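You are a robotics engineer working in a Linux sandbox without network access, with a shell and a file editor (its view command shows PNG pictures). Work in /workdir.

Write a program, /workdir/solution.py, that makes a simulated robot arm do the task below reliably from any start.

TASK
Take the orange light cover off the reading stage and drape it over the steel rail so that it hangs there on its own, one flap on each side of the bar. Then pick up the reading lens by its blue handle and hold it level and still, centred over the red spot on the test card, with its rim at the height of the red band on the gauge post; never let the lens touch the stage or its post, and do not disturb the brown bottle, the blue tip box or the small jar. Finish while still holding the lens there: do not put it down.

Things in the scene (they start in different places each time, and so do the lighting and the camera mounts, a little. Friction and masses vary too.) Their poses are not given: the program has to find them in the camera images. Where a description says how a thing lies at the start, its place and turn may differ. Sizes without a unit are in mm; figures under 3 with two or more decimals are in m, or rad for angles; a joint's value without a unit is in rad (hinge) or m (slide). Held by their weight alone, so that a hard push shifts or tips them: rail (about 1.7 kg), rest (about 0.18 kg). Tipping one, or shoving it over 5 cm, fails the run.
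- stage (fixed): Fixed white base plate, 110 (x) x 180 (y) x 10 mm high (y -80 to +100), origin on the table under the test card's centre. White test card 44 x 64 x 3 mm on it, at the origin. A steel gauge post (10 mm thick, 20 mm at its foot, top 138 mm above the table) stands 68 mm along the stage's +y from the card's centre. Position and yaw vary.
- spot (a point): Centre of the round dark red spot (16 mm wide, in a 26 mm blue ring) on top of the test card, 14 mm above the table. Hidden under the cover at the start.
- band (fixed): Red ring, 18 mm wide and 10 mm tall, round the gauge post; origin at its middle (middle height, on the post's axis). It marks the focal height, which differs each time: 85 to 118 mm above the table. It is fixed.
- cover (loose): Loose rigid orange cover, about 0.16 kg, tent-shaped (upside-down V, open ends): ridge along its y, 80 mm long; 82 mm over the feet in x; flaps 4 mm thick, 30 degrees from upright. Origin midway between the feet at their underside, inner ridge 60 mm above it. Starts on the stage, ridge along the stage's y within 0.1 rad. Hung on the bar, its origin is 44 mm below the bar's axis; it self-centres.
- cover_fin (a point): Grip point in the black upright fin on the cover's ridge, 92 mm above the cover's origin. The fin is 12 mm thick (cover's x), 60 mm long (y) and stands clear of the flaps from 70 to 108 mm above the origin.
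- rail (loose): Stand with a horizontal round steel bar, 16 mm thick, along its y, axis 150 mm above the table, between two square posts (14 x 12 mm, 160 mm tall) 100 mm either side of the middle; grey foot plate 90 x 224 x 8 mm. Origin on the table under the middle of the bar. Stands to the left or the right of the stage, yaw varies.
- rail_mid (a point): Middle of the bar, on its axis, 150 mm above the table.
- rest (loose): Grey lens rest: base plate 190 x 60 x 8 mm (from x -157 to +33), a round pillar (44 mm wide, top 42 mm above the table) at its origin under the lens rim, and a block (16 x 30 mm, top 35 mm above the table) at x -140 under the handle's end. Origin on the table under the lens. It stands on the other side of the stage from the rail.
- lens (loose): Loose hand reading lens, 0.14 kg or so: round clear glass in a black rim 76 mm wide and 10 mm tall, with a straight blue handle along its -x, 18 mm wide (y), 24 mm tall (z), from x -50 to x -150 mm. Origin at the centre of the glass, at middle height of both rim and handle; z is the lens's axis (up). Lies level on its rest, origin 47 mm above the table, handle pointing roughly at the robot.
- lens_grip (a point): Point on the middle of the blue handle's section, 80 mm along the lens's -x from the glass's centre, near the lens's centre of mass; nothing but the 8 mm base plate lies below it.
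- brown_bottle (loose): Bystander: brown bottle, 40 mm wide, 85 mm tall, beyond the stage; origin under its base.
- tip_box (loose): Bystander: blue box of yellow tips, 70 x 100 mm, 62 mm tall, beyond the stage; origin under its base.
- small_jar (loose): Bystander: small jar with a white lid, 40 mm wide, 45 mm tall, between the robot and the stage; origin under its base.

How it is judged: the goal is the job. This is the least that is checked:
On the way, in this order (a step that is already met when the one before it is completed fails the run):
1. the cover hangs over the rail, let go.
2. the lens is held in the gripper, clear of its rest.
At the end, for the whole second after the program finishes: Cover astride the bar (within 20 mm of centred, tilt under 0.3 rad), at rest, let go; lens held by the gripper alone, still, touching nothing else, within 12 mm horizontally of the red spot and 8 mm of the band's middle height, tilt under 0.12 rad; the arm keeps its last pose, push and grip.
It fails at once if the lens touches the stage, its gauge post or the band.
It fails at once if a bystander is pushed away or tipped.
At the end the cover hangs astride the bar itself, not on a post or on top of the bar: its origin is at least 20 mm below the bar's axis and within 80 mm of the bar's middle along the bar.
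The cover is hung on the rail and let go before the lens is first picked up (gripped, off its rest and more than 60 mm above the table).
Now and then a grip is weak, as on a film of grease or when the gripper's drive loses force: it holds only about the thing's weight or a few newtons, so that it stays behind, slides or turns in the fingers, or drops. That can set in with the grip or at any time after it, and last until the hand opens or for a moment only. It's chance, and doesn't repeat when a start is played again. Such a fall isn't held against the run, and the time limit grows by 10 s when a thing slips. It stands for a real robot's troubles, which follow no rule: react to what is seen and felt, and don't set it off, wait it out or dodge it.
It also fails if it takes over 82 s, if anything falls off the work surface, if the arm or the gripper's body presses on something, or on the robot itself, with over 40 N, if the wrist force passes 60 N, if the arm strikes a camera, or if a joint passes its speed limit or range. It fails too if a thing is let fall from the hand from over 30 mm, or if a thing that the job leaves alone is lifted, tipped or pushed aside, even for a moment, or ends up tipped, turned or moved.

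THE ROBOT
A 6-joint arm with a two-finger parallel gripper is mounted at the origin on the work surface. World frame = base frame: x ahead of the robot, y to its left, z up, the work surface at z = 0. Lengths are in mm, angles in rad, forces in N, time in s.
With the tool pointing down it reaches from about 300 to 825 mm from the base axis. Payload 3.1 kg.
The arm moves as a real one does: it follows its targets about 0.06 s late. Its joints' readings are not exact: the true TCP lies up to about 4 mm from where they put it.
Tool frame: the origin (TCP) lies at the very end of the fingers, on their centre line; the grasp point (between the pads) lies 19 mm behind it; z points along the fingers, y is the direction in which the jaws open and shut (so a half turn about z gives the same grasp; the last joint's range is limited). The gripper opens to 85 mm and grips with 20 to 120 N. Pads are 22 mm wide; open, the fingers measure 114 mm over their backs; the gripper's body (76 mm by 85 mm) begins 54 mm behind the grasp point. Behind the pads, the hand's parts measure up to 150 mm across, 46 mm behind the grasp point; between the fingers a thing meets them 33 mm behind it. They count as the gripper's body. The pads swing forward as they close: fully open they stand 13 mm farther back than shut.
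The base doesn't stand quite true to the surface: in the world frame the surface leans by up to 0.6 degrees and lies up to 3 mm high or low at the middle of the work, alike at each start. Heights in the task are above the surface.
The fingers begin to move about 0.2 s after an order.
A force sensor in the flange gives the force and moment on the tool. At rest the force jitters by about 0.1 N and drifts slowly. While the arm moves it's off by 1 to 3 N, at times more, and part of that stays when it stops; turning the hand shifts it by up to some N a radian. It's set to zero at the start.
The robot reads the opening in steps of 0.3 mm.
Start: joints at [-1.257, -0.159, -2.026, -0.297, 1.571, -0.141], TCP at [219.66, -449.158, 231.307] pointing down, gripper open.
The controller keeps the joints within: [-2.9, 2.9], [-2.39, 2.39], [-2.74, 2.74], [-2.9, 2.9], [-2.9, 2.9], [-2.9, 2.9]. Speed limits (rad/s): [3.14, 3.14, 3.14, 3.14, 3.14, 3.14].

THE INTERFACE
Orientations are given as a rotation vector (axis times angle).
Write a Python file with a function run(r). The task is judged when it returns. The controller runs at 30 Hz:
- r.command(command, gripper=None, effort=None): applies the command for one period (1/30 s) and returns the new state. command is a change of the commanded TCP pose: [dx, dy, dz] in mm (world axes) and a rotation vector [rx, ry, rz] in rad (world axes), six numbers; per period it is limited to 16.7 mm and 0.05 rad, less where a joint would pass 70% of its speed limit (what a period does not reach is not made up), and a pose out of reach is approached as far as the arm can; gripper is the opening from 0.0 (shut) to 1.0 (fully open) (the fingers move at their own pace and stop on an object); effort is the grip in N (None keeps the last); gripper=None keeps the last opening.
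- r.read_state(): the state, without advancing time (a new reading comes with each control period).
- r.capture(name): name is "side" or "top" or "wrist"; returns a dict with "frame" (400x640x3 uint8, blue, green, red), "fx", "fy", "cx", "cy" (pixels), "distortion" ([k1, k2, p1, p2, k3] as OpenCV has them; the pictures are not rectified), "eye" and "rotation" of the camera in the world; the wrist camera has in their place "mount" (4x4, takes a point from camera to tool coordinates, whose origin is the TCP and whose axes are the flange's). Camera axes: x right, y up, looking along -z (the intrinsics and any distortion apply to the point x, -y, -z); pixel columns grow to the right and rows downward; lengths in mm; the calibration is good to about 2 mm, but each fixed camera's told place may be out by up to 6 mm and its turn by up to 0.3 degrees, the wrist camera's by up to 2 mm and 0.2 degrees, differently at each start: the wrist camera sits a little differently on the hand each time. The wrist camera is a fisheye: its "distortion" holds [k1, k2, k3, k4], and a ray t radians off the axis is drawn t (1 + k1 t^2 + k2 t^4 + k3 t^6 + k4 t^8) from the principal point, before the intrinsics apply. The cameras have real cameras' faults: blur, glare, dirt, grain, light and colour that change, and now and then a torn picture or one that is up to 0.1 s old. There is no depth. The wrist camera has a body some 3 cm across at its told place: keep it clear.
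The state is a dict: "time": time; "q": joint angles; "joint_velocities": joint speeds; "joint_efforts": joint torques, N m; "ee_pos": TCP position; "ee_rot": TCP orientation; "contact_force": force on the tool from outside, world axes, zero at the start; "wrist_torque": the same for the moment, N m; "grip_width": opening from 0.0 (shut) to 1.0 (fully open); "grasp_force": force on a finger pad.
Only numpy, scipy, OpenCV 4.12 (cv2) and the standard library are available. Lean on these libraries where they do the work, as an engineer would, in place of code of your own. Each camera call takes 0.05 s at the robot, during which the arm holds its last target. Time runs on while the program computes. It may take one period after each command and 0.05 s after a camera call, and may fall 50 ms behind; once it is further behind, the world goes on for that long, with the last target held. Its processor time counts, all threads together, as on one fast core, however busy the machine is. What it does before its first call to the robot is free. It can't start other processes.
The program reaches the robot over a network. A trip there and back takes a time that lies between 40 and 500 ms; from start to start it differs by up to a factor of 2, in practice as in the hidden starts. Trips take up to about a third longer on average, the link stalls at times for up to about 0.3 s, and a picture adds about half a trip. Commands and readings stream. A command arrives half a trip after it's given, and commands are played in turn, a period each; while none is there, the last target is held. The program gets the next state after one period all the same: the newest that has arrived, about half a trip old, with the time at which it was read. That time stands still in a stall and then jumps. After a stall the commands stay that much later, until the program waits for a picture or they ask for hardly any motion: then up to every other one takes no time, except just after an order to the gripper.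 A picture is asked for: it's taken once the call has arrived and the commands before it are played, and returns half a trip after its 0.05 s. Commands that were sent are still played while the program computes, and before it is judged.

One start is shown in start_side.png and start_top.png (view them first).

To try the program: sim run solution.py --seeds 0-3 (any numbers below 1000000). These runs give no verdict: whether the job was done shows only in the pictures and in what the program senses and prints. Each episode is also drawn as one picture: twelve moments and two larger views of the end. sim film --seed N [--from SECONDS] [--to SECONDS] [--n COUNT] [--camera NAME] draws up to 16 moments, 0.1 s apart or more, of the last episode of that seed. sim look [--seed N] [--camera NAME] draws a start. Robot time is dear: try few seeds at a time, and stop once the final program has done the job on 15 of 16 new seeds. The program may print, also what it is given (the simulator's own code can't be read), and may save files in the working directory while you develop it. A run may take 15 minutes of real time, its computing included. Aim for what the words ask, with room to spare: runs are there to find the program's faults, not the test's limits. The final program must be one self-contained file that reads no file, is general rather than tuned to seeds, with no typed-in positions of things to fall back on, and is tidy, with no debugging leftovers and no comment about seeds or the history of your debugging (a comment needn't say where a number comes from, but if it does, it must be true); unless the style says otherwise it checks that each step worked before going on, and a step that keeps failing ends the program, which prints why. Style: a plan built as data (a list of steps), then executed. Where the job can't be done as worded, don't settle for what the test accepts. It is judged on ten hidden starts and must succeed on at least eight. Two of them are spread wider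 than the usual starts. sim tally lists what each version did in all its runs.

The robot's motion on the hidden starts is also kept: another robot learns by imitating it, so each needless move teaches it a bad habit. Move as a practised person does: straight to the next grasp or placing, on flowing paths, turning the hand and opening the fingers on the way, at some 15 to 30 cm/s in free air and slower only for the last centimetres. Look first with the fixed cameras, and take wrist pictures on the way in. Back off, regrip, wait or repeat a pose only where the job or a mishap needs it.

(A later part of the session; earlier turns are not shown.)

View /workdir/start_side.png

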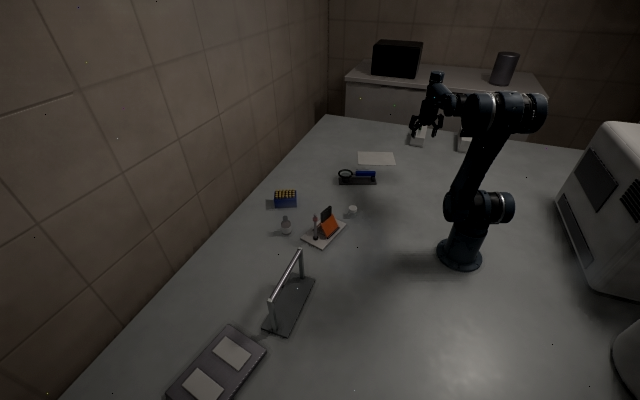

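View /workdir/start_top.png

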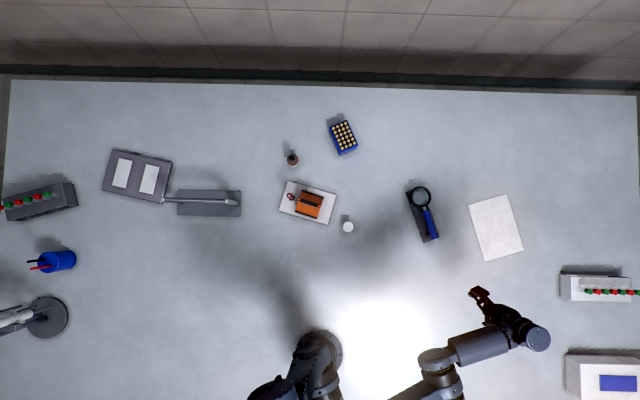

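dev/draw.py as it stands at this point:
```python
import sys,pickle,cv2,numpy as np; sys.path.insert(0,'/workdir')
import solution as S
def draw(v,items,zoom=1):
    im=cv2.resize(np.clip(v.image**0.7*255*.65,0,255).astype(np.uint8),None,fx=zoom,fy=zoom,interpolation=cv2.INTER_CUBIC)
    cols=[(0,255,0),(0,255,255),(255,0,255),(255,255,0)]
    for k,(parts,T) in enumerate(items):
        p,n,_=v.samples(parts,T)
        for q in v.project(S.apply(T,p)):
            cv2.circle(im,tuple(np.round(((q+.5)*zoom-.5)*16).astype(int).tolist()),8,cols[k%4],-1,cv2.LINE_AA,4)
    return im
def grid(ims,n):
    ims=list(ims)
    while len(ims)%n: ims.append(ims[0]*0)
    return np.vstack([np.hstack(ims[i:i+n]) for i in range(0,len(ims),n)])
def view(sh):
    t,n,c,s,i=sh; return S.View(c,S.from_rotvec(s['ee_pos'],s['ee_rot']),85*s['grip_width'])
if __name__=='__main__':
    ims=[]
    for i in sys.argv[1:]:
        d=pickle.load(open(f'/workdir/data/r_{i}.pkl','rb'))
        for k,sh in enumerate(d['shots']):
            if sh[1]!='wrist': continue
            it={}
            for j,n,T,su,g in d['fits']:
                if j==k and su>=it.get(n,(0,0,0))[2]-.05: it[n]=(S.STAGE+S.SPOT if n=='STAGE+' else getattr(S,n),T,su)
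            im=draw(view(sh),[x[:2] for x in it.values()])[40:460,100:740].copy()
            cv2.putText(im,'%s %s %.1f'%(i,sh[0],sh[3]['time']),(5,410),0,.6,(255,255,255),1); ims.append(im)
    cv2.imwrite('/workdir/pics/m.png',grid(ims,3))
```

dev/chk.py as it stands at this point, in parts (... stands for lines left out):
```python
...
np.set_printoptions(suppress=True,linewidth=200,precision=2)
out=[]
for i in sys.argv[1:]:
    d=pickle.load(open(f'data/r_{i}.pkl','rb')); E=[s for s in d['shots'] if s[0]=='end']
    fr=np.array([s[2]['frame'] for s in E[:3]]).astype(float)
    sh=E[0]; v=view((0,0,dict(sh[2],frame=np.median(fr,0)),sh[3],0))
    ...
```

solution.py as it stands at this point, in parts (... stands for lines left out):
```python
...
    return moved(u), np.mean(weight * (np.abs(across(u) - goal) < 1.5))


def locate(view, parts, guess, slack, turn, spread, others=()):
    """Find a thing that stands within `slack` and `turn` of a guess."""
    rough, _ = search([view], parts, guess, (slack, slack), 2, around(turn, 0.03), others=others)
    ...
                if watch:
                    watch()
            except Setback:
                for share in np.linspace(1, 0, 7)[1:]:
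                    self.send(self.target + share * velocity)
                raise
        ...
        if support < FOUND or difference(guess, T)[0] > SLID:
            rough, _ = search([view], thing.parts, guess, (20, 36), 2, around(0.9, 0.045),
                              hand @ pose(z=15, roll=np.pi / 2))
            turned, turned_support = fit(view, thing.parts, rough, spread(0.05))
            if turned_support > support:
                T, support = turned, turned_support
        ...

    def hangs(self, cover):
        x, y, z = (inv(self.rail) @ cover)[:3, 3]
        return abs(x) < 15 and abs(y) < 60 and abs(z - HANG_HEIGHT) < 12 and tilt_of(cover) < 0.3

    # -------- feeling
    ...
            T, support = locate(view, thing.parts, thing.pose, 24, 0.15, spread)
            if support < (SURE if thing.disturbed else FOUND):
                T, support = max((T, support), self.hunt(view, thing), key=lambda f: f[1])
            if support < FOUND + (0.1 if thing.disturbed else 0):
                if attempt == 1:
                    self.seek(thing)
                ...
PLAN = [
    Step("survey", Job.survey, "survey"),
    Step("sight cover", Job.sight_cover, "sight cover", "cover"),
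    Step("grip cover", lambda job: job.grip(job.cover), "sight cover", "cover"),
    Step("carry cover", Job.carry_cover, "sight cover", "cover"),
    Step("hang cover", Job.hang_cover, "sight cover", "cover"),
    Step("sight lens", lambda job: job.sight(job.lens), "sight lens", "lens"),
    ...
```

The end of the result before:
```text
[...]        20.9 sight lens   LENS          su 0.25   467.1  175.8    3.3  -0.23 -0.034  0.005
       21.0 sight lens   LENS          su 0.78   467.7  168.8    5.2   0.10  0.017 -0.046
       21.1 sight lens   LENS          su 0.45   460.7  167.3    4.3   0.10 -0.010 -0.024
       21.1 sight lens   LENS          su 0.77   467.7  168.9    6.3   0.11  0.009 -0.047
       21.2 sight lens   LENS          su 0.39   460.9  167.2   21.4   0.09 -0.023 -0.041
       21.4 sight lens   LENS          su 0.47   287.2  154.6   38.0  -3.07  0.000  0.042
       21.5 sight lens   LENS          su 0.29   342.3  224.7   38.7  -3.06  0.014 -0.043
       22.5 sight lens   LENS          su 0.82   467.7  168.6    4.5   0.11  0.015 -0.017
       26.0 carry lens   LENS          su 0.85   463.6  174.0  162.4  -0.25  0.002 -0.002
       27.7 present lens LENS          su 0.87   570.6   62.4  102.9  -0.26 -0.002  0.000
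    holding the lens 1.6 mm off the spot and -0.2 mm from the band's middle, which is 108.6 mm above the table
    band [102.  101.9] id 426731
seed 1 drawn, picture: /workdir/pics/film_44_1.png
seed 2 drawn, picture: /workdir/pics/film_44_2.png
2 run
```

```bash
cd /workdir; sim film --seed 14 --from 5.9 --to 8.2 --n 8 --camera wrist; python3 dev/draw.py 415801 426731
```

View /workdir/pics/film_42_14.png

View /workdir/pics/m.png

```text
picture: /workdir/pics/part_0_14.png
```

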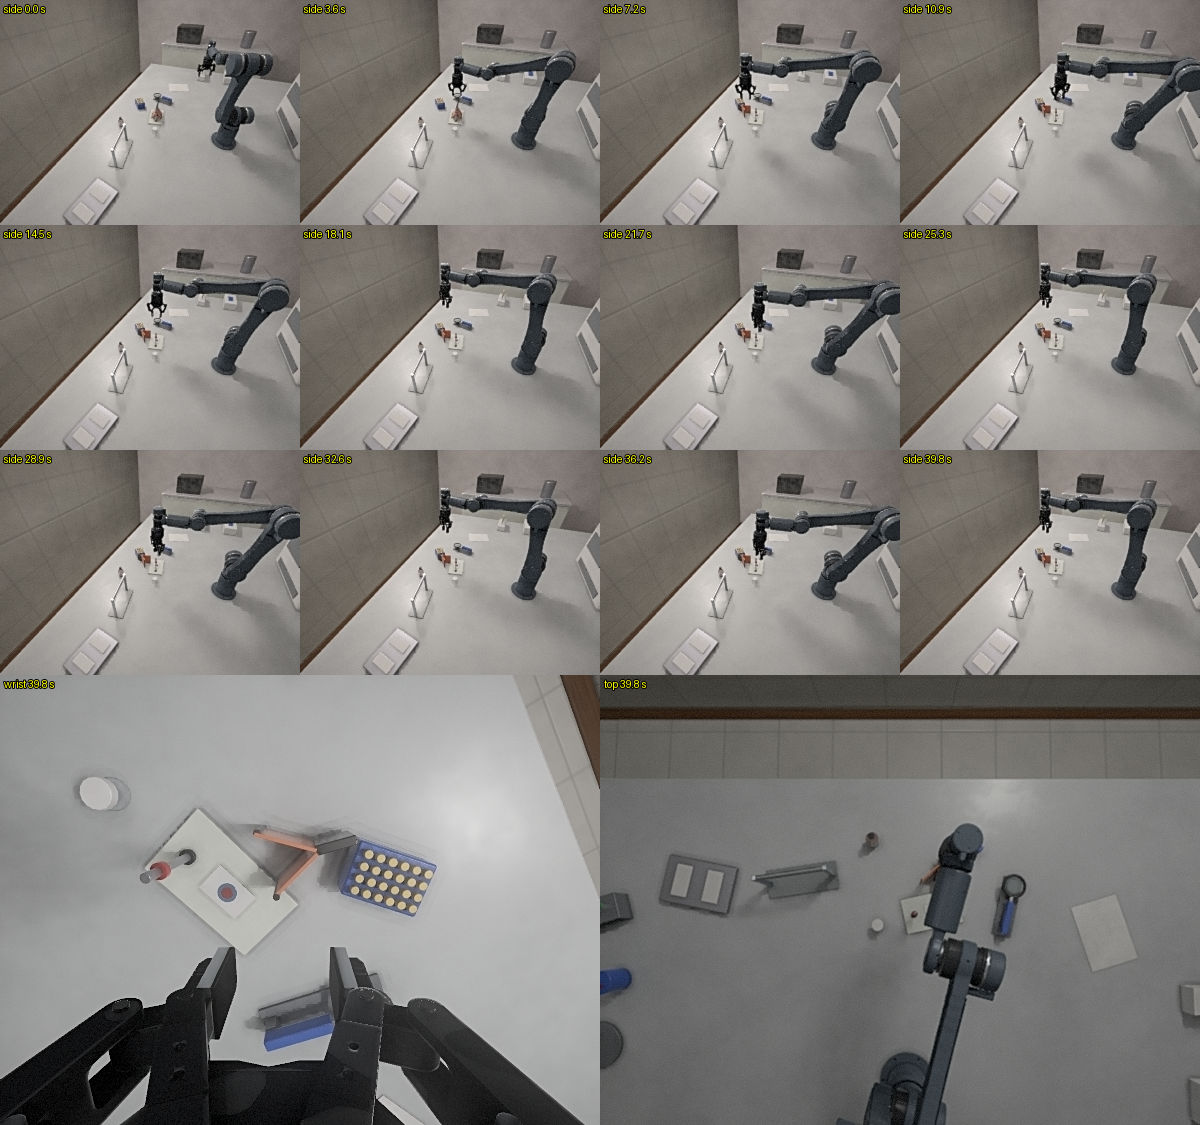

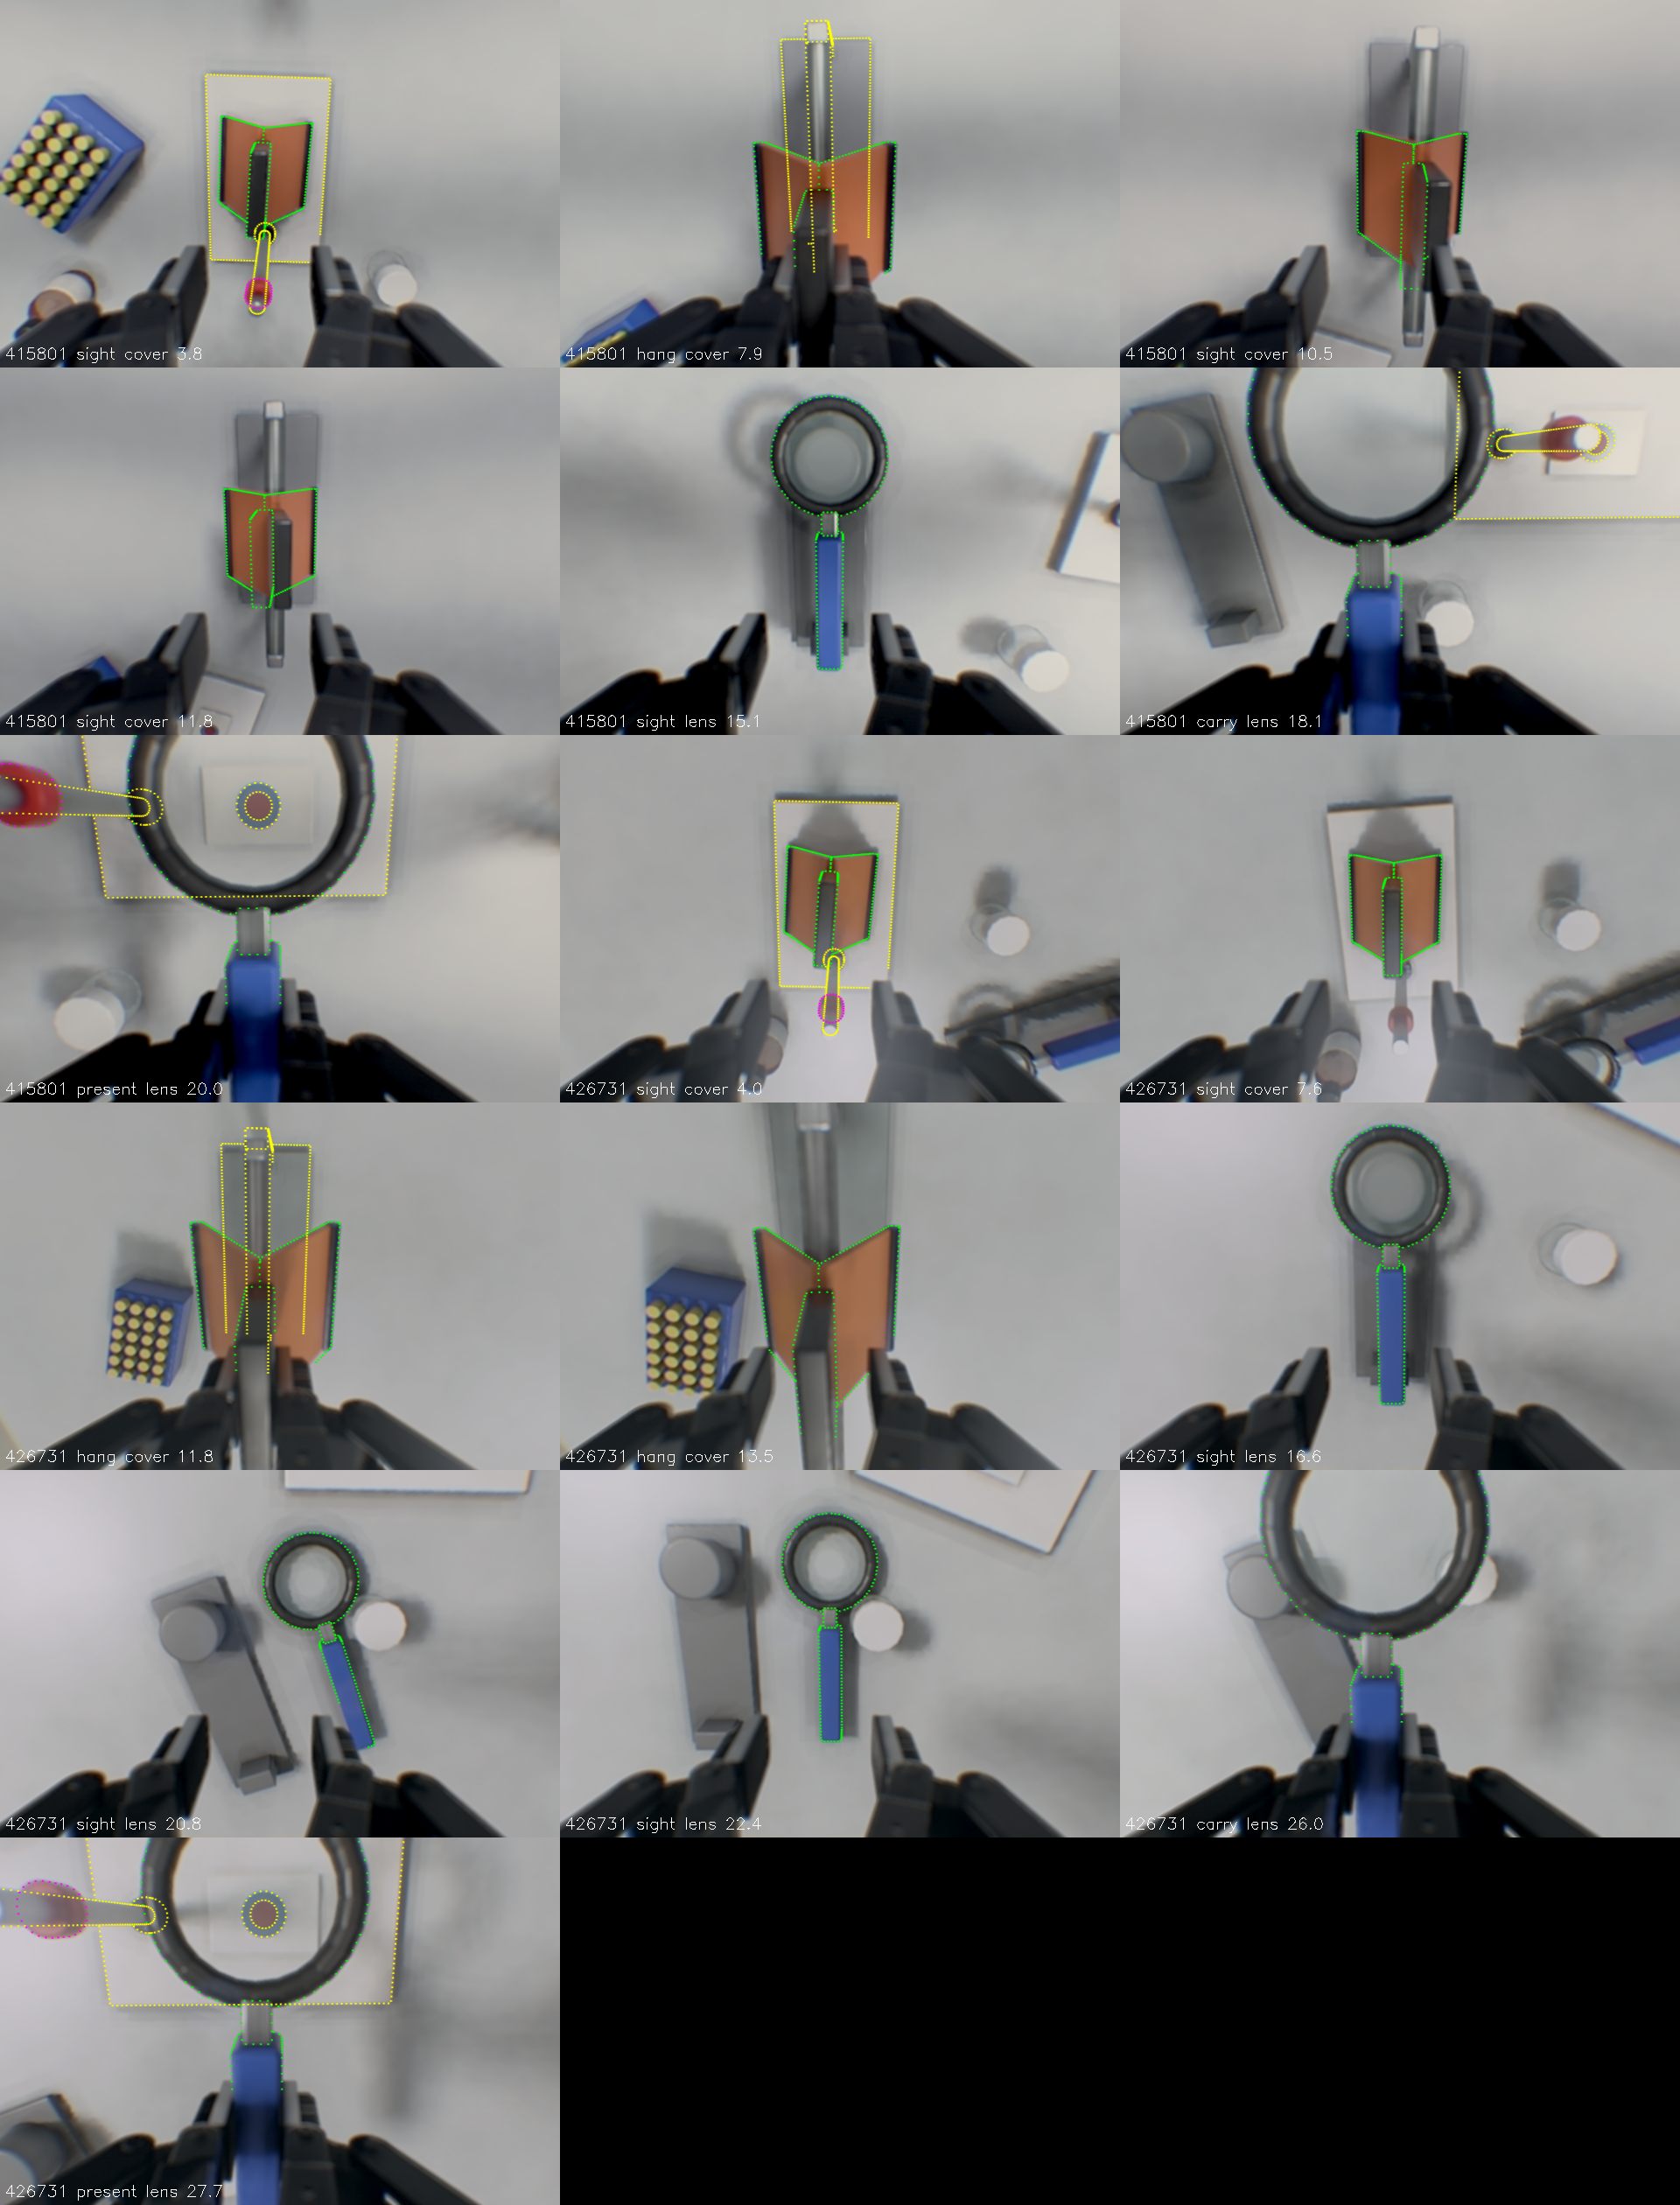

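```bash
cd /workdir; python3 - <<'E'
s=open('solution.py').read()
def rep(a,b):
    global s
    assert s.count(a)>=1,a
    s=s.replace(a,b)
rep('''def locate(view''','''def fit_leaning(view, parts, guess, spread):
    """fit() for a thing that may lean: starts from several tilts about each axis that `spread` leaves loose."""
    tilts = [np.zeros(3)] + [angle * np.eye(3)[axis] for axis in (0, 1) if spread[3 + axis] >= 0.04
                             for angle in (-0.3, -0.2, -0.1, 0.1, 0.2, 0.3)]
    return max((fit(view, parts, guess @ from_rotvec(0, tilt), spread) for tilt in tilts), key=lambda f: f[1])


def locate(view''')
rep("turned, turned_support = fit(view, thing.parts, rough, spread(0.05))","turned, turned_support = fit_leaning(view, thing.parts, rough, spread(0.04))")
rep('''            if support < FOUND + (0.1 if thing.disturbed else 0):''','''            if thing.disturbed and FOUND < support < 0.8:
                T, support = fit_leaning(view, thing.parts, T, spread)
            if support < FOUND + (0.1 if thing.disturbed else 0):''')
rep('''                for share in np.linspace(1, 0, 7)[1:]:''','''                velocity[2] = max(velocity[2], 0)  # never coast down onto a thing that has dropped
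                for share in np.linspace(1, 0, 7)[1:]:''')
rep("tilt_of(cover) < 0.3","tilt_of(cover) < 0.22")
open('solution.py','w').write(s)
E
cat > dev/t9.py <<'E'
from draw import *
import time
np.set_printoptions(suppress=True,linewidth=200,precision=3)
for i,n,sp,sel in ((415801,'COVER',(5,5,6,.08,.08,.06),'sight'),(458621,'LENS',(4,2,4,.002,.04,.02),'carry'),(426731,'COVER',(2,4,4,.04,.002,.02),'hang'),(426731,'LENS',(5,5,6,.08,.08,.06),'sight')):
    d=pickle.load(open(f'data/r_{i}.pkl','rb'))
    for k,sh in enumerate(d['shots']):
        F=[x for x in d['fits'] if x[0]==k and x[1]==n]
        if not F or not sh[0].startswith(sel): continue
        x=max(F,key=lambda x:x[3]); v=view(sh); t=time.process_time(); T,su=S.fit_leaning(v,getattr(S,n),x[2],sp)
        print(i,sh[0],S.coordinates(x[2]),round(x[3],2),'->',S.coordinates(T),round(su,2),round(time.process_time()-t,2))
E
python3 dev/t9.py; sim tally | tail -8
```

```text
415801 sight cover [496.206  -4.36    4.823  -0.153   0.      0.   ] 0.67 -> [495.764  -4.14   -0.37   -0.149   0.008  -0.013] 0.76 0.2
415801 sight cover [ 478.253 -314.18    96.499    0.231    0.011    0.008] 0.59 -> [ 478.53  -315.064   98.297    0.228   -0.088    0.014] 0.74 0.21
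415801 sight cover [ 478.063 -314.162   96.073    0.235    0.037    0.025] 0.6 -> [ 478.316 -314.773   96.204    0.228   -0.094    0.01 ] 0.8 0.21
458621 carry lens [505.339 -28.262 191.515  -0.19   -0.473   0.001] 0.66 -> [507.429 -28.662 191.843  -0.188  -0.375   0.   ] 0.82 0.09
458621 carry lens [505.643 -27.661 191.702  -0.19   -0.473   0.001] 0.68 -> [507.912 -28.09  192.291  -0.188  -0.377   0.001] 0.78 0.09
458621 carry lens [ 434.977 -253.2     89.742    0.542   -0.001   -0.002] 0.62 -> [ 436.9   -252.215   89.294    0.553    0.099   -0.001] 0.75 0.11
458621 carry lens [514.558 -29.761 164.18   -0.183   0.001  -0.001] 0.9 -> [514.577 -29.764 164.186  -0.186   0.     -0.001] 0.9 0.08
426731 hang cover [ 545.065 -321.408  181.157   -0.321    0.002   -0.158] 0.78 -> [ 545.041 -321.49   181.164   -0.321    0.002   -0.16 ] 0.76 0.11
426731 hang cover [ 557.013 -307.459   97.678   -0.317    0.017   -0.002] 0.7 -> [ 557.023 -307.377   97.638   -0.316    0.017   -0.001] 0.71 0.12
426731 sight lens [454.923 265.368  41.866   0.133   0.     -0.   ] 0.8 -> [454.951 265.511  42.267   0.137   0.012  -0.03 ] 0.85 0.17
426731 sight lens [467.657 168.832   5.235   0.105   0.017  -0.046] 0.78 -> [467.716 168.599   5.514   0.1     0.016   0.01 ] 0.86 0.18
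426731 sight lens [467.74  168.569   4.477   0.107   0.015  -0.017] 0.82 -> [467.777 168.353   4.31    0.097   0.016   0.056] 0.84 0.17
version 1, dev/p0.py: 1 runs, on seeds 0; peak wrist force 1 N, highest fall 0 mm, largest shift of a thing to be left alone 0 mm
version 2, dev/p0.py: 16 runs, on seeds 1-16; peak wrist force 0 N, highest fall 0 mm, largest shift of a thing to be left alone 0 mm
version 3, dev/ex.py: 3 runs, on seeds 1-3; peak wrist force 7 N, highest fall 3 mm, largest shift of a thing to be left alone 0 mm
version 4, dev/wrap.py: 9 runs, on seeds 1-9; peak wrist force 10 N, highest fall 0 mm, largest shift of a thing to be left alone 0 mm
version 5, dev/fault.py: 4 runs, on seeds 10-13; peak wrist force 7 N, highest fall 139 mm, largest shift of a thing to be left alone 0 mm
version 6, dev/wrap.py: 6 runs, on seeds 100-105; peak wrist force 7 N, highest fall 1 mm, largest shift of a thing to be left alone 0 mm
version 7, dev/fault.py: 5 runs, on seeds 1-2,14-16; peak wrist force 40 N, highest fall 54 mm, largest shift of a thing to be left alone 3 mm
The program as it stands hasn't run.
```

```bash
cd /workdir; python3 - <<'E'
import pickle,numpy as np
for i in (428911,426731):
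    L=pickle.load(open(f'data/r_{i}.pkl','rb'))['log']
    ks=[k for k in range(1,len(L)) if L[k][0]=='carry cover' and L[k-1][0]=='grip cover']
    for k in ks:
        print(i,[(round(l[3]['ee_pos'][2]),round(l[3]['grip_width']*85,1),round(l[3]['grasp_force'])) for l in L[k-2:k+(26 if k==ks[0] else 70):2 if k==ks[0] else 4]])
E
sed -n '/^# -* the arm/,$p' solution.py; awk 'length>120' solution.py; python3 -m pyflakes solution.py
```

```text
428911 [(78, 12.3, 0), (78, 11.2, 47), (78, 11.2, 48), (78, 11.2, 48), (78, 11.2, 47), (81, 11.9, 9), (92, 11.9, 6), (109, 11.9, 3), (122, 5.8, 0), (131, 0.0, 0), (133, 0.0, 0), (133, 0.0, 0), (134, 0.0, 0), (135, 7.1, 0)]
428911 [(76, 14.6, 1), (76, 11.6, 47), (76, 11.6, 47), (89, 11.6, 47), (125, 11.6, 47), (164, 11.6, 47), (200, 11.6, 47), (226, 11.6, 47), (243, 11.6, 47), (250, 11.6, 47), (251, 11.6, 47), (252, 11.6, 47), (253, 11.6, 47), (252, 11.6, 47), (252, 11.6, 47), (252, 11.6, 47), (254, 11.6, 47), (256, 11.6, 47)]
426731 [(75, 13.3, 0), (75, 11.6, 48), (75, 11.6, 47), (75, 11.6, 47), (75, 11.6, 25), (77, 11.9, 15), (86, 11.9, 11), (103, 11.9, 6), (121, 6.8, 0), (134, 0.0, 0), (140, 0.0, 0), (140, 0.0, 0), (140, 0.0, 0), (141, 0.7, 0)]
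426731 [(73, 13.3, 0), (73, 11.6, 46), (73, 11.6, 46), (85, 11.6, 27), (117, 11.6, 27), (130, 11.6, 26), (173, 11.6, 26), (206, 11.6, 26), (227, 11.6, 26), (241, 11.6, 26), (247, 11.6, 26), (250, 11.6, 26), (251, 11.6, 26), (251, 11.6, 26), (251, 11.6, 26), (251, 11.6, 26), (251, 11.6, 26), (251, 11.6, 26)]
# ---------------------------------------------------------------- the arm

RATE = 30
FAST, APPROACH, SLOW = 280.0, 200.0, 60.0  # mm/s
TURN_RATE = 1.1  # rad/s
BLEND = np.hanning(15)[1:-1] / np.hanning(15).sum()  # rounds a path's corners, start and end
FULL_OPENING = 85.0
START_TCP = (219.66, -449.158, 231.307)  # the controller's first target, from which the commands count
WRIST_LIMIT = 2.8
BUMP = 15.0  # upward force that counts as a contact
FLIP = np.diag([1.0, -1.0, -1.0, 1.0])


def wrist_angle(hand):
    """The last joint's angle for a downward hand pose, and the base joint's."""
    x, y = hand[:2, 3]
    base = np.arctan2(y, x) - np.arcsin(70 / max(np.hypot(x, y), 200))
    return wrap(base - yaw_of(hand)), base


class Arm:
    """Moves the hand frame: origin at the TCP, z up the fingers, x toward the wrist camera."""

    def __init__(self, robot):
        self.robot, self.state = robot, robot.read_state()
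        self.target = self.unwrapped(pose(*START_TCP, yaw_of(self.hand)))

    @property
    def hand(self):
        return from_rotvec(self.state["ee_pos"], self.state["ee_rot"]) @ FLIP

    @property
    def opening(self):
        return self.state["grip_width"] * FULL_OPENING

    @staticmethod
    def unwrapped(hand):
        """Coordinates of a hand pose, with the yaw counted the way the last joint can turn."""
        v, (wrist, base) = coordinates(hand), wrist_angle(hand)
        v[3] = base - np.clip(wrist, -WRIST_LIMIT, WRIST_LIMIT)
        return v

    def send(self, target, opening=None, effort=None):
        turn = cv2.Rodrigues(pose(*target)[:3, :3] @ pose(*self.target)[:3, :3].T)[0].ravel()
        gripper = None if opening is None else opening / FULL_OPENING
        self.state = self.robot.command(np.r_[target[:3] - self.target[:3], turn], gripper, effort)
        self.target = target

    def wait(self, done, seconds):
        for _ in range(round(seconds * RATE)):
            if done():
                return True
            self.send(self.target)
        return done()

    @property
    def lag(self):
        return norm(self.state["ee_pos"] - self.target[:3])

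    def settle(self):
        if not self.wait(lambda: np.abs(self.state["joint_velocities"]).max() < 0.025 and self.lag < 5, 1.5):
            self.target = self.unwrapped(self.hand)  # the controller has cut a command short

    def move(self, legs, opening=None, effort=None, shut=False, watch=None, feel=False):
        """Flow through legs of (hand pose, speed). Returns False if `feel` is set and a contact cut it short.

        `opening` is ordered at the start; with `shut`, the fingers are timed to close on arrival.
        `watch` is called each period and raises a Setback to stop the motion.
        """
        path = [self.target]
        for hand, speed in legs:
            start, end = path[-1], self.unwrapped(hand)
            seconds = max(norm(end[:3] - start[:3]) / speed, norm(end[3:] - start[3:]) / TURN_RATE)
            path.extend(np.linspace(start, end, max(1, round(seconds * RATE)) + 1)[1:])
        path = np.pad(path, ((len(BLEND) // 2,) * 2, (0, 0)), "edge")
        path = convolve1d(path, BLEND, axis=0, mode="nearest")[1:]
        orders = {0: opening, len(path) - 4: 0.0 if shut else None}
        calm, pressed = self.state["contact_force"][2], 0
        for i, target in enumerate(path):
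            velocity, read_at = target - self.target, self.state["time"]
            self.send(target, orders.get(i), effort if i == 0 else None)
            if self.state["time"] > read_at:
                pressed = pressed + 1 if self.state["contact_force"][2] - calm > BUMP else 0
            if feel and pressed >= 2:
                self.send(np.r_[self.state["ee_pos"] + (0, 0, 1), self.target[3:]])
                return False
            try:
                if watch:
                    watch()
            except Setback:
                velocity[2] = max(velocity[2], 0)  # never coast down onto a thing that has dropped
                for share in np.linspace(1, 0, 7)[1:]:
                    self.send(self.target + share * velocity)
                raise
        return True

    def descend(self, legs, **options):
        """move() with an eye on the force. A jolt can feel like a contact, so a contact is confirmed slowly."""
        return self.move(legs, feel=True, **options) or self.move([(legs[-1][0], SLOW / 2)], feel=True, **options)

    def look(self, camera="wrist", frames=1):
        self.settle()
        shots = [self.robot.capture(camera) for _ in range(frames)]
        shot = shots[0] if frames == 1 else dict(shots[0], frame=middle([s["frame"] for s in shots]))
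        self.state = self.robot.read_state()
        return View(shot, self.hand @ FLIP, self.opening)


# ---------------------------------------------------------------- the job

FOUND, SURE = 0.4, 0.65  # shares of an outline that are borne out
READY_OPENING = 44.0
SAFE_HEIGHT = 240.0  # of the TCP above the table: clears the cover's fin on the rail
LENS_CRUISE = 168.0  # of the lens above the table: clears the gauge post
RELEASE_GAP = 3.5  # left under a thing when it is let go
SLID = 5.0  # a shift in the fingers beyond the error of measurement


@dataclass
class Thing:
    """A thing to pick up, and what is known about it at the moment."""
    name: str
    parts: list
    tint: str
    tint_centre: tuple  # of its coloured part, in its own frame
    grasp: np.ndarray  # hand pose in its frame
    hover: np.ndarray  # hand pose in its frame from which it is looked at
    thickness: float
    effort: float
    cruise: float  # TCP height above the table at which it clears everything
    symmetric: bool  # under a half turn
    heights: tuple  # above the table, at which it may come to lie
    pose: np.ndarray = None  # where it lies, or lay before it was picked up
    in_hand: np.ndarray = None  # its pose in the hand frame while it is held
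    disturbed: bool = False


class Job:
    def __init__(self, robot):
        self.arm = Arm(robot)
        self.cover = Thing("cover", COVER, "red", (0, 0, 35), pose(0, 0, 73, -np.pi / 2),
                           pose(0, 0, 190, -np.pi / 2), 12, 45, 265, True, (4, HANG_HEIGHT))
        self.lens = Thing("lens", LENS, "blue", (-100, 0, 8), pose(-80, 0, -21),
                          pose(-66, 0, 105), 18, 70, LENS_CRUISE, False, (14, 30, REST_HEIGHT))
        self.stage = self.rail = self.view = None
        self.table = 0.0
        self.band_readings = []
        self.surveys = self.weak_readings = 0

    # -------- looking

    def survey(self):
        """Find the stage with the cover, the lens and the rail with the fixed cameras."""
        # Merging pictures removes a torn one. If the first ones were too poor, a fainter match will do.
        top_frames, side_frames, least = (5, 5, 0.07) if self.surveys else (3, 1, 0.16)
        self.surveys += 1
        views = top, _ = self.arm.look("top", top_frames), self.arm.look("side", side_frames)

        def best(name, parts, candidates):
            T, score = max(candidates, key=lambda c: c[1], default=(None, 0))
            if score < least:
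                raise Setback(f"the {name} was not found by the fixed cameras")
            return fit(top, parts, T, (4, 4, 0, 0, 0, 0.04), reaches=(2, 2))[0]

        self.stage = best("stage", COVERED_STAGE, [
            search(views, COVERED_STAGE, pose(x, y), (32, 32), 4, around(1.1, 0.08))
            for x, y, _ in top.blobs("red", 45, 3)])
        rest = best("lens", LENS_ON_REST, [
            search(views, LENS_ON_REST, pose(x + 100, y), (45, 32), 4, around(1.3, 0.065), pose(x, y))
            for x, y, _ in top.blobs("blue", 55, 3)])
        beside = pose(self.stage[0, 3] - 30, self.stage[1, 3] + np.copysign(340, self.stage[1, 3] - rest[1, 3]))
        self.rail = best("rail", RAIL, [find_rail(views, beside, (300, 250), 5, around(1.0, 0.065))])
        self.cover.pose, self.lens.pose = self.stage @ pose(z=PLATE_TOP), rest @ pose(z=REST_HEIGHT)

    def hunt(self, view, thing):
        """Look for a thing anywhere in a picture, turned any way: (pose, support)."""
        found = [(None, 0.0)]
        for height in thing.heights:
            for x, y, _ in view.blobs(thing.tint, self.table + height + thing.tint_centre[2], 2):
                frame = pose(x, y, self.table + height)
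                T, score = search([view], thing.parts, frame @ pose(-thing.tint_centre[0]), (44, 44), 4,
                                  around(np.pi / 2 if thing.symmetric else np.pi, 0.09), frame)
                if score > 0.1:
                    found.append(fit(view, thing.parts, T, (6, 6, 8, 0.1, 0.1, 0.1), reaches=(10, 7, 4, 3, 2)))
        return max(found, key=lambda f: f[1])

    def measure_stage(self, view, others, covered):
        """Update the stage's pose and the band's height from a wrist picture. False if the stage isn't seen."""
        if not view.sees(apply(self.stage, [(15, 0, PLATE_TOP), (15, POST_Y, PLATE_TOP)])).all():
            return False
        band = placed(BAND, self.stage @ pose(0, POST_Y, self.band)) if self.band_readings else []
        stage, support = locate(view, STAGE if covered else STAGE + SPOT, levelled(self.stage), 14,
                                0.12 if covered else 0.06, (4, 4, 4, 0.006, 0.006, 0.03), others + band)
        if support < FOUND:
            return False
        self.stage, self.table = stage, stage[2, 3]
        height = band_height(view, stage, others)
        if height is not None:
            self.band_readings.append(height)
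        return True

    @property
    def band(self):
        """The band's height above the table."""
        return np.median(self.band_readings) - self.table if self.band_readings else np.mean(BAND_RANGE)

    def measure_hold(self, thing):
        """See how a thing sits in the fingers. Returns how far it has moved in them, or None if it isn't seen."""
        self.check_held(thing)
        self.view = view = self.arm.look()
        hand = self.arm.hand
        guess = hand @ thing.in_hand

        def spread(pitch):
            return (np.abs(thing.in_hand[:3, :3].T.round()) @ np.c_[(4, 2, 4), (0.002, pitch, 0.02)]).T.ravel()

        # The camera sees a shift in the fingers far better than a turn, and any turn shows as a shift:
        # so a thing that hasn't shifted keeps the attitude in which it was gripped.
        T, support = fit(view, thing.parts, guess, spread(0.002), reaches=(14, 8, 4, 2))
        if support < FOUND or difference(guess, T)[0] > SLID:
            rough, _ = search([view], thing.parts, guess, (20, 36), 2, around(0.9, 0.045),
                              hand @ pose(z=15, roll=np.pi / 2))
            turned, turned_support = fit_leaning(view, thing.parts, rough, spread(0.04))
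            if turned_support > support:
                T, support = turned, turned_support
        if support < FOUND:
            return None
        thing.in_hand = inv(hand) @ T
        shift, turn = difference(guess, T)
        return max(shift, 40 * turn)

    def see_hold(self, thing):
        """measure_hold, with further pictures if one is spoilt."""
        for _ in range(3):
            shift = self.measure_hold(thing)
            if shift is not None:
                return shift
        raise Setback(f"the {thing.name} can't be made out in the hand")

    def hangs(self, cover):
        x, y, z = (inv(self.rail) @ cover)[:3, 3]
        return abs(x) < 15 and abs(y) < 60 and abs(z - HANG_HEIGHT) < 12 and tilt_of(cover) < 0.22

    # -------- feeling

    def is_held(self, thing):
        return thing.in_hand is not None and self.arm.opening > thing.thickness - 5

    def check_held(self, thing):
        if not self.is_held(thing):
            raise Setback(f"the {thing.name} slipped out of the fingers")

    def check_firm(self, thing):
        self.check_held(thing)
        self.weak_readings = self.weak_readings + 1 if self.arm.state["grasp_force"] < thing.effort / 3 else 0
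        if self.weak_readings >= 3:
            raise Setback(f"the grip on the {thing.name} went weak")

    # -------- moving

    def nearer_turn(self, T, grasp):
        """Of a symmetric thing's two poses, the one whose grasp takes the least turning within the wrist's range."""
        def cost(option):
            hand = option @ grasp
            turning = abs(self.arm.unwrapped(hand)[3] - self.arm.target[3])
            return turning + 10 * (abs(wrist_angle(hand)[0]) > WRIST_LIMIT - 0.05)
        return min((T, T @ HALF_TURN), key=cost)

    def fly(self, hand):
        """Take the empty hand to a pose, rising first only as far as the way there needs."""
        here, legs = pose(*self.arm.target), []
        way = np.linspace(here[:2, 3], hand[:2, 3], 30)
        near_rail = cdist(way, apply(self.rail, np.linspace((0, -100, 0), (0, 100, 0), 9))[:, :2]).min() < 100
        clear = self.table + (SAFE_HEIGHT if near_rail else POST_TOP + 15)
        if apart(here, hand) > 30 and here[2, 3] < clear - 15:
            legs.append((at_height(here, clear), APPROACH))
        self.arm.move(legs + [(hand, FAST)], READY_OPENING)

    def lower(self, hand, last, speed, **options):
        """Go to a hand pose, the last stretch straight down and slowly."""
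        legs = [(hand, speed)]
        if self.arm.target[2] > hand[2, 3] + last + 5:
            legs.insert(0, (pose(z=last) @ hand, APPROACH))
        return self.arm.descend(legs, **options)

    def open_fingers(self):
        self.arm.send(self.arm.target, READY_OPENING)
        return self.arm.wait(lambda: self.arm.opening > READY_OPENING - 12, 2.0)

    def release(self, thing):
        if not self.open_fingers():
            raise Setback("the fingers don't open")
        thing.in_hand = None

    def put_back(self, thing):
        """Return a badly held thing to where it lay, and let go."""
        self.measure_hold(thing)
        here, down = pose(*self.arm.target), pose(z=RELEASE_GAP) @ thing.pose @ inv(thing.in_hand)
        if apart(here, down) > 25:
            height = max(here[2, 3], self.table + thing.cruise)
            upright = levelled(here @ thing.in_hand) @ inv(thing.in_hand)
            self.arm.move([(at_height(upright, height), APPROACH), (at_height(down, height), APPROACH),
                           (pose(z=45) @ down, APPROACH)], watch=lambda: self.check_held(thing))
            self.measure_hold(thing)
            down = pose(z=RELEASE_GAP) @ thing.pose @ inv(thing.in_hand)
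        # The least grip keeps the force low should it land early.
        self.lower(down, 20, 30, effort=20, watch=lambda: self.check_held(thing))
        self.release(thing)

    # -------- steps for either thing

    def clear_hand(self, thing):
        """After a mishap: put back what is still held, or note where it was lost."""
        thing.disturbed = True
        if self.is_held(thing):
            try:
                return self.put_back(thing)
            except Setback as setback:
                print(f"putting the {thing.name} back: {setback}")
        if thing.in_hand is not None:
            lost_at = self.arm.hand @ thing.in_hand
            if apart(lost_at, thing.pose) > 25:
                thing.pose = levelled(lost_at, self.table + thing.heights[0])
            thing.in_hand = None
            self.open_fingers()

    def sight(self, thing):
        """Go above a thing and fix its pose with the wrist camera."""
        for attempt in range(3):
            if thing.symmetric:
                thing.pose = self.nearer_turn(thing.pose, thing.grasp)
            hover = levelled(thing.pose) @ thing.hover
            if thing.disturbed:
                near_rail = apart(hover, self.rail) < 200
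                hover = at_height(hover, max(hover[2, 3], self.table + (SAFE_HEIGHT if near_rail else 170)))
            self.fly(hover)
            self.view = view = self.arm.look()
            spread = (5, 5, 6, 0.08, 0.08, 0.06) if thing.disturbed else (5, 5, 4, 0.008, 0.008, 0.05)
            T, support = locate(view, thing.parts, thing.pose, 24, 0.15, spread)
            if support < (SURE if thing.disturbed else FOUND):
                T, support = max((T, support), self.hunt(view, thing), key=lambda f: f[1])
            if thing.disturbed and FOUND < support < 0.8:
                T, support = fit_leaning(view, thing.parts, T, spread)
            if support < FOUND + (0.1 if thing.disturbed else 0):
                if attempt == 1:
                    self.seek(thing)
                continue
            if thing.symmetric:
                T = self.nearer_turn(T, thing.grasp)
            (shift, turn), thing.pose = difference(thing.pose @ thing.grasp, T @ thing.grasp), T
            if shift < 50 and turn < 0.6:
                return
        raise Setback(f"the {thing.name} is not seen lying so that it can be gripped")

    def seek(self, thing):
        """Swing the arm out of the top camera's way and look for a lost thing from there."""
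        x, y = thing.pose[:2, 3]
        bearing = np.arctan2(y, x) - np.copysign(0.9, y)
        self.fly(pose(420 * np.cos(bearing), 420 * np.sin(bearing), self.table + SAFE_HEIGHT, bearing))
        T, support = self.hunt(self.arm.look("top"), thing)
        thing.disturbed = True
        if support >= FOUND:
            thing.pose = levelled(T)

    def grip(self, thing):
        """Go down round the thing's grip point and close the fingers."""
        grasp = thing.pose @ thing.grasp
        # A lens that has dropped is taken less deeply, to keep the fingertips off what it lies on.
        grasp = grasp @ pose(z=np.clip(self.table + 14 - grasp[2, 3], 0, 12))
        here = pose(*self.arm.target)
        legs = [(grasp @ pose(z=16), APPROACH), (grasp, SLOW)]
        if apart(here, grasp) > 20 or difference(here, grasp)[1] > 0.2:
            legs.insert(0, (grasp @ pose(z=60), APPROACH))
        if not self.arm.descend(legs, opening=READY_OPENING, effort=thing.effort, shut=True):
            raise Setback(f"the fingers met something on the way down to the {thing.name}")
        for _ in range(3):
            firm = self.arm.wait(lambda: self.arm.opening < thing.thickness + 3
                                 and self.arm.state["grasp_force"] > 0.7 * thing.effort, 1.2)
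            closed_on_it = abs(self.arm.opening - thing.thickness) < 4
            if firm and closed_on_it:
                thing.in_hand, self.weak_readings = inv(self.arm.hand) @ thing.pose, 0
                return
            if not closed_on_it:
                break
            print(f"the grip on the {thing.name} is weak: gripping again")
            self.release(thing)
            self.arm.send(self.arm.target, 0.0)
        self.open_fingers()
        raise Setback(f"the fingers got no firm hold of the {thing.name}")

    # -------- the cover

    def sight_cover(self):
        """Fix the cover's pose, and from the same picture the stage's and the band's."""
        cover, surveyed = self.cover, self.stage
        self.sight(cover)
        if self.hangs(cover.pose):
            return "sight lens"
        if not cover.disturbed:
            self.stage = pose(*cover.pose[:2, 3], cover.pose[2, 3] - PLATE_TOP, yaw_of(surveyed))
            self.table = self.stage[2, 3]
            if self.measure_stage(self.view, placed(COVER, cover.pose), covered=True):
                cover.pose, _ = fit(self.view, COVER, levelled(cover.pose, self.table + PLATE_TOP),
                                    (2, 2, 0.3, 0, 0, 0.02), reaches=(3, 2))
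            # The fixed cameras' error is much the same for everything they found.
            error = pose(*(self.stage - surveyed)[:3, 3])
            self.rail, self.lens.pose = error @ self.rail, error @ self.lens.pose
        return None

    def carry_cover(self):
        """Lift the cover clear of the gauge post and bring it over the bar."""
        cover, here = self.cover, pose(*self.arm.target)
        self.rail = self.nearer_turn(self.rail, cover.grasp)
        over = self.rail @ pose(z=RAIL_TOP + 30) @ cover.grasp
        clear = RAIL_TOP + 30 if apart(here, self.rail) < 200 else POST_TOP + 15
        lifted = at_height(here, self.table + clear + cover.grasp[2, 3])
        rising = at_height(pose(*(0.2 * (over - lifted)[:3, 3])) @ lifted, over[2, 3])

        def watch():
            # Once under way, the rail is the nearest place to set a weakly held cover down.
            (self.check_firm if apart(self.arm.hand, here) < 15 else self.check_held)(cover)

        self.arm.move([(lifted, FAST), (rising, FAST), (over, FAST)], watch=watch)

    def hang_cover(self):
        """Fix the bar's place, lower the cover onto it, let go and see that it stays."""
        cover = self.cover
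        gap = 15.0  # enough for the fixed cameras' error, should the wrist camera not see the rail
        for span in ((16, 4), (26, 12)):
            self.see_hold(cover)
            held = placed(COVER, self.arm.hand @ cover.in_hand)
            rough, _ = find_rail([self.view], self.rail, span, 2, around(0.08, 0.02), held)
            rail, support = fit(self.view, RAIL, rough, (3, 3, 2, 0.004, 0.004, 0.02), held, reaches=(4, 3, 2))
            if support >= FOUND:
                self.rail, gap = rail, RELEASE_GAP
                break
        hung = levelled(self.rail @ pose(z=HANG_HEIGHT))
        down = pose(z=gap) @ hung @ inv(cover.in_hand)
        landed_early = not self.lower(down, 12, 40, effort=25, watch=lambda: self.check_held(cover))
        if landed_early and self.arm.target[2] > down[2, 3] + 15:
            raise Setback("the cover met something above the bar")
        self.release(cover)
        cover.pose = hung
        for _ in range(2):
            T, support = fit(self.arm.look(), COVER, hung, (3, 4, 4, 0.03, 0.08, 0.03), reaches=(14, 8, 4, 2))
            if support >= FOUND and self.hangs(T):
                return
        raise Setback("the cover is not seen hanging on the bar")

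    # -------- the lens

    def reading_pose(self):
        """The lens over the spot at the band's height, its handle turned no more than the rail requires."""
        rail = np.vstack([np.linspace((0, -106, 0), (0, 106, 0), 22), circle(50, 0)])
        hand = np.vstack([np.linspace((-80, -65, 0), (-80, 65, 0), 9), circle(45, 0) - (80, 0, 0),
                          np.linspace((-150, 0, 0), (-110, 0, 0), 4)])

        def cost(turn):
            room = cdist(apply(self.stage @ pose(yaw=turn), hand)[:, :2], apply(self.rail, rail)[:, :2]).min()
            return abs(turn) + max(0, 40 - room) / 10

        return levelled(self.stage @ pose(z=self.band, yaw=min(around(0.4, 0.1), key=cost)))

    def carry_lens(self):
        """Lift the lens and bring it up to the stage, stopping short of it to see how it is held."""
        lens, goal = self.lens, self.reading_pose()
        x, y, _ = apply(inv(goal), lens.pose[:3, 3])
        x, y = 150 * unit(np.array([min(x, 0), y]))
        short = at_height(goal @ pose(x, y), self.table + LENS_CRUISE)
        clear = 115 if apart(lens.pose, goal) > 190 else LENS_CRUISE
        lifted = at_height(lens.pose, self.table + clear)
        self.arm.move([(lifted @ inv(lens.in_hand), FAST), (short @ inv(lens.in_hand), FAST)],
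                      watch=lambda: self.check_firm(lens))
        if self.see_hold(lens) > SLID + (1.5 if lens.disturbed else 0):
            raise Setback("the lens has slid or turned in the fingers")
        self.measure_stage(self.view, placed(LENS, self.arm.hand @ lens.in_hand), covered=False)

    def present_lens(self):
        """Bring the lens over the spot and down to the band's height, and see that it stays there."""
        lens, goal = self.lens, self.reading_pose()
        past_post = apply(inv(self.stage), (self.arm.hand @ lens.in_hand)[:3, 3])[1] > -20
        above = at_height(goal, self.table + (LENS_CRUISE if past_post else self.band + 25))
        legs = [(above, APPROACH), (goal @ pose(z=12), APPROACH), (goal, SLOW)]
        if not self.band_readings:
            legs = [(at_height(goal, self.table + LENS_CRUISE), APPROACH)]  # look before going down past the post

        def watch():
            self.check_firm(lens)

        slid = 0.0
        for _ in range(6):
            if legs:
                self.arm.move([(T @ inv(lens.in_hand), speed) for T, speed in legs], watch=watch)
            shift = self.see_hold(lens)
            slid += shift if shift > 1.2 else 0
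            if slid > 3 or self.arm.state["grasp_force"] < lens.effort / 3:
                raise Setback("the lens is slipping in the fingers")
            seen = self.measure_stage(self.view, placed(LENS, self.arm.hand @ lens.in_hand), covered=False)
            goal, held = pose(*self.reading_pose()[:3, 3], yaw_of(goal)), pose(*self.arm.target) @ lens.in_hand
            off, high = apart(held, goal), held[2, 3] - goal[2, 3]
            legs = [] if off < 4 and abs(high) < 2.5 else [(goal, SLOW)]
            if seen and self.band_readings and not legs and shift <= 1.2:
                self.arm.wait(lambda: self.arm.lag < 1, 0.5)
                watch()
                print(f"holding the lens {off:.1f} mm off the spot and {high:+.1f} mm from the band's middle, "
                      f"which is {self.band:.1f} mm above the table")
                return
        raise Setback("the lens is not seen steady over the spot")


# ---------------------------------------------------------------- the plan

class Step(NamedTuple):
    name: str
    action: Callable  # checks its own result; may return the name of a later step to skip to
    restart: str  # the step to resume at after a setback
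    thing: str = None  # what has to be cleared from the hand first


PLAN = [
    Step("survey", Job.survey, "survey"),
    Step("sight cover", Job.sight_cover, "sight cover", "cover"),
    Step("grip cover", lambda job: job.grip(job.cover), "sight cover", "cover"),
    Step("carry cover", Job.carry_cover, "sight cover", "cover"),
    Step("hang cover", Job.hang_cover, "sight cover", "cover"),
    Step("sight lens", lambda job: job.sight(job.lens), "sight lens", "lens"),
    Step("grip lens", lambda job: job.grip(job.lens), "sight lens", "lens"),
    Step("carry lens", Job.carry_lens, "sight lens", "lens"),
    Step("present lens", Job.present_lens, "sight lens", "lens"),
]
MOST_SETBACKS = 4  # of any one step


def run(r):
    job, names = Job(r), [step.name for step in PLAN]
    setbacks, index = dict.fromkeys(names, 0), 0
    while index < len(PLAN):
        step = PLAN[index]
        try:
            skip_to = step.action(job)
            index = names.index(skip_to) if skip_to else index + 1
        except Setback as setback:
            print(f"{job.arm.state['time']:.1f} s, {step.name}: {setback}")
            setbacks[step.name] += 1
            if setbacks[step.name] >= MOST_SETBACKS:
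                print(f"giving up: '{step.name}' failed {MOST_SETBACKS} times")
                return
            if step.thing:
                job.clear_hand(getattr(job, step.thing))
            index = names.index(step.restart)
```

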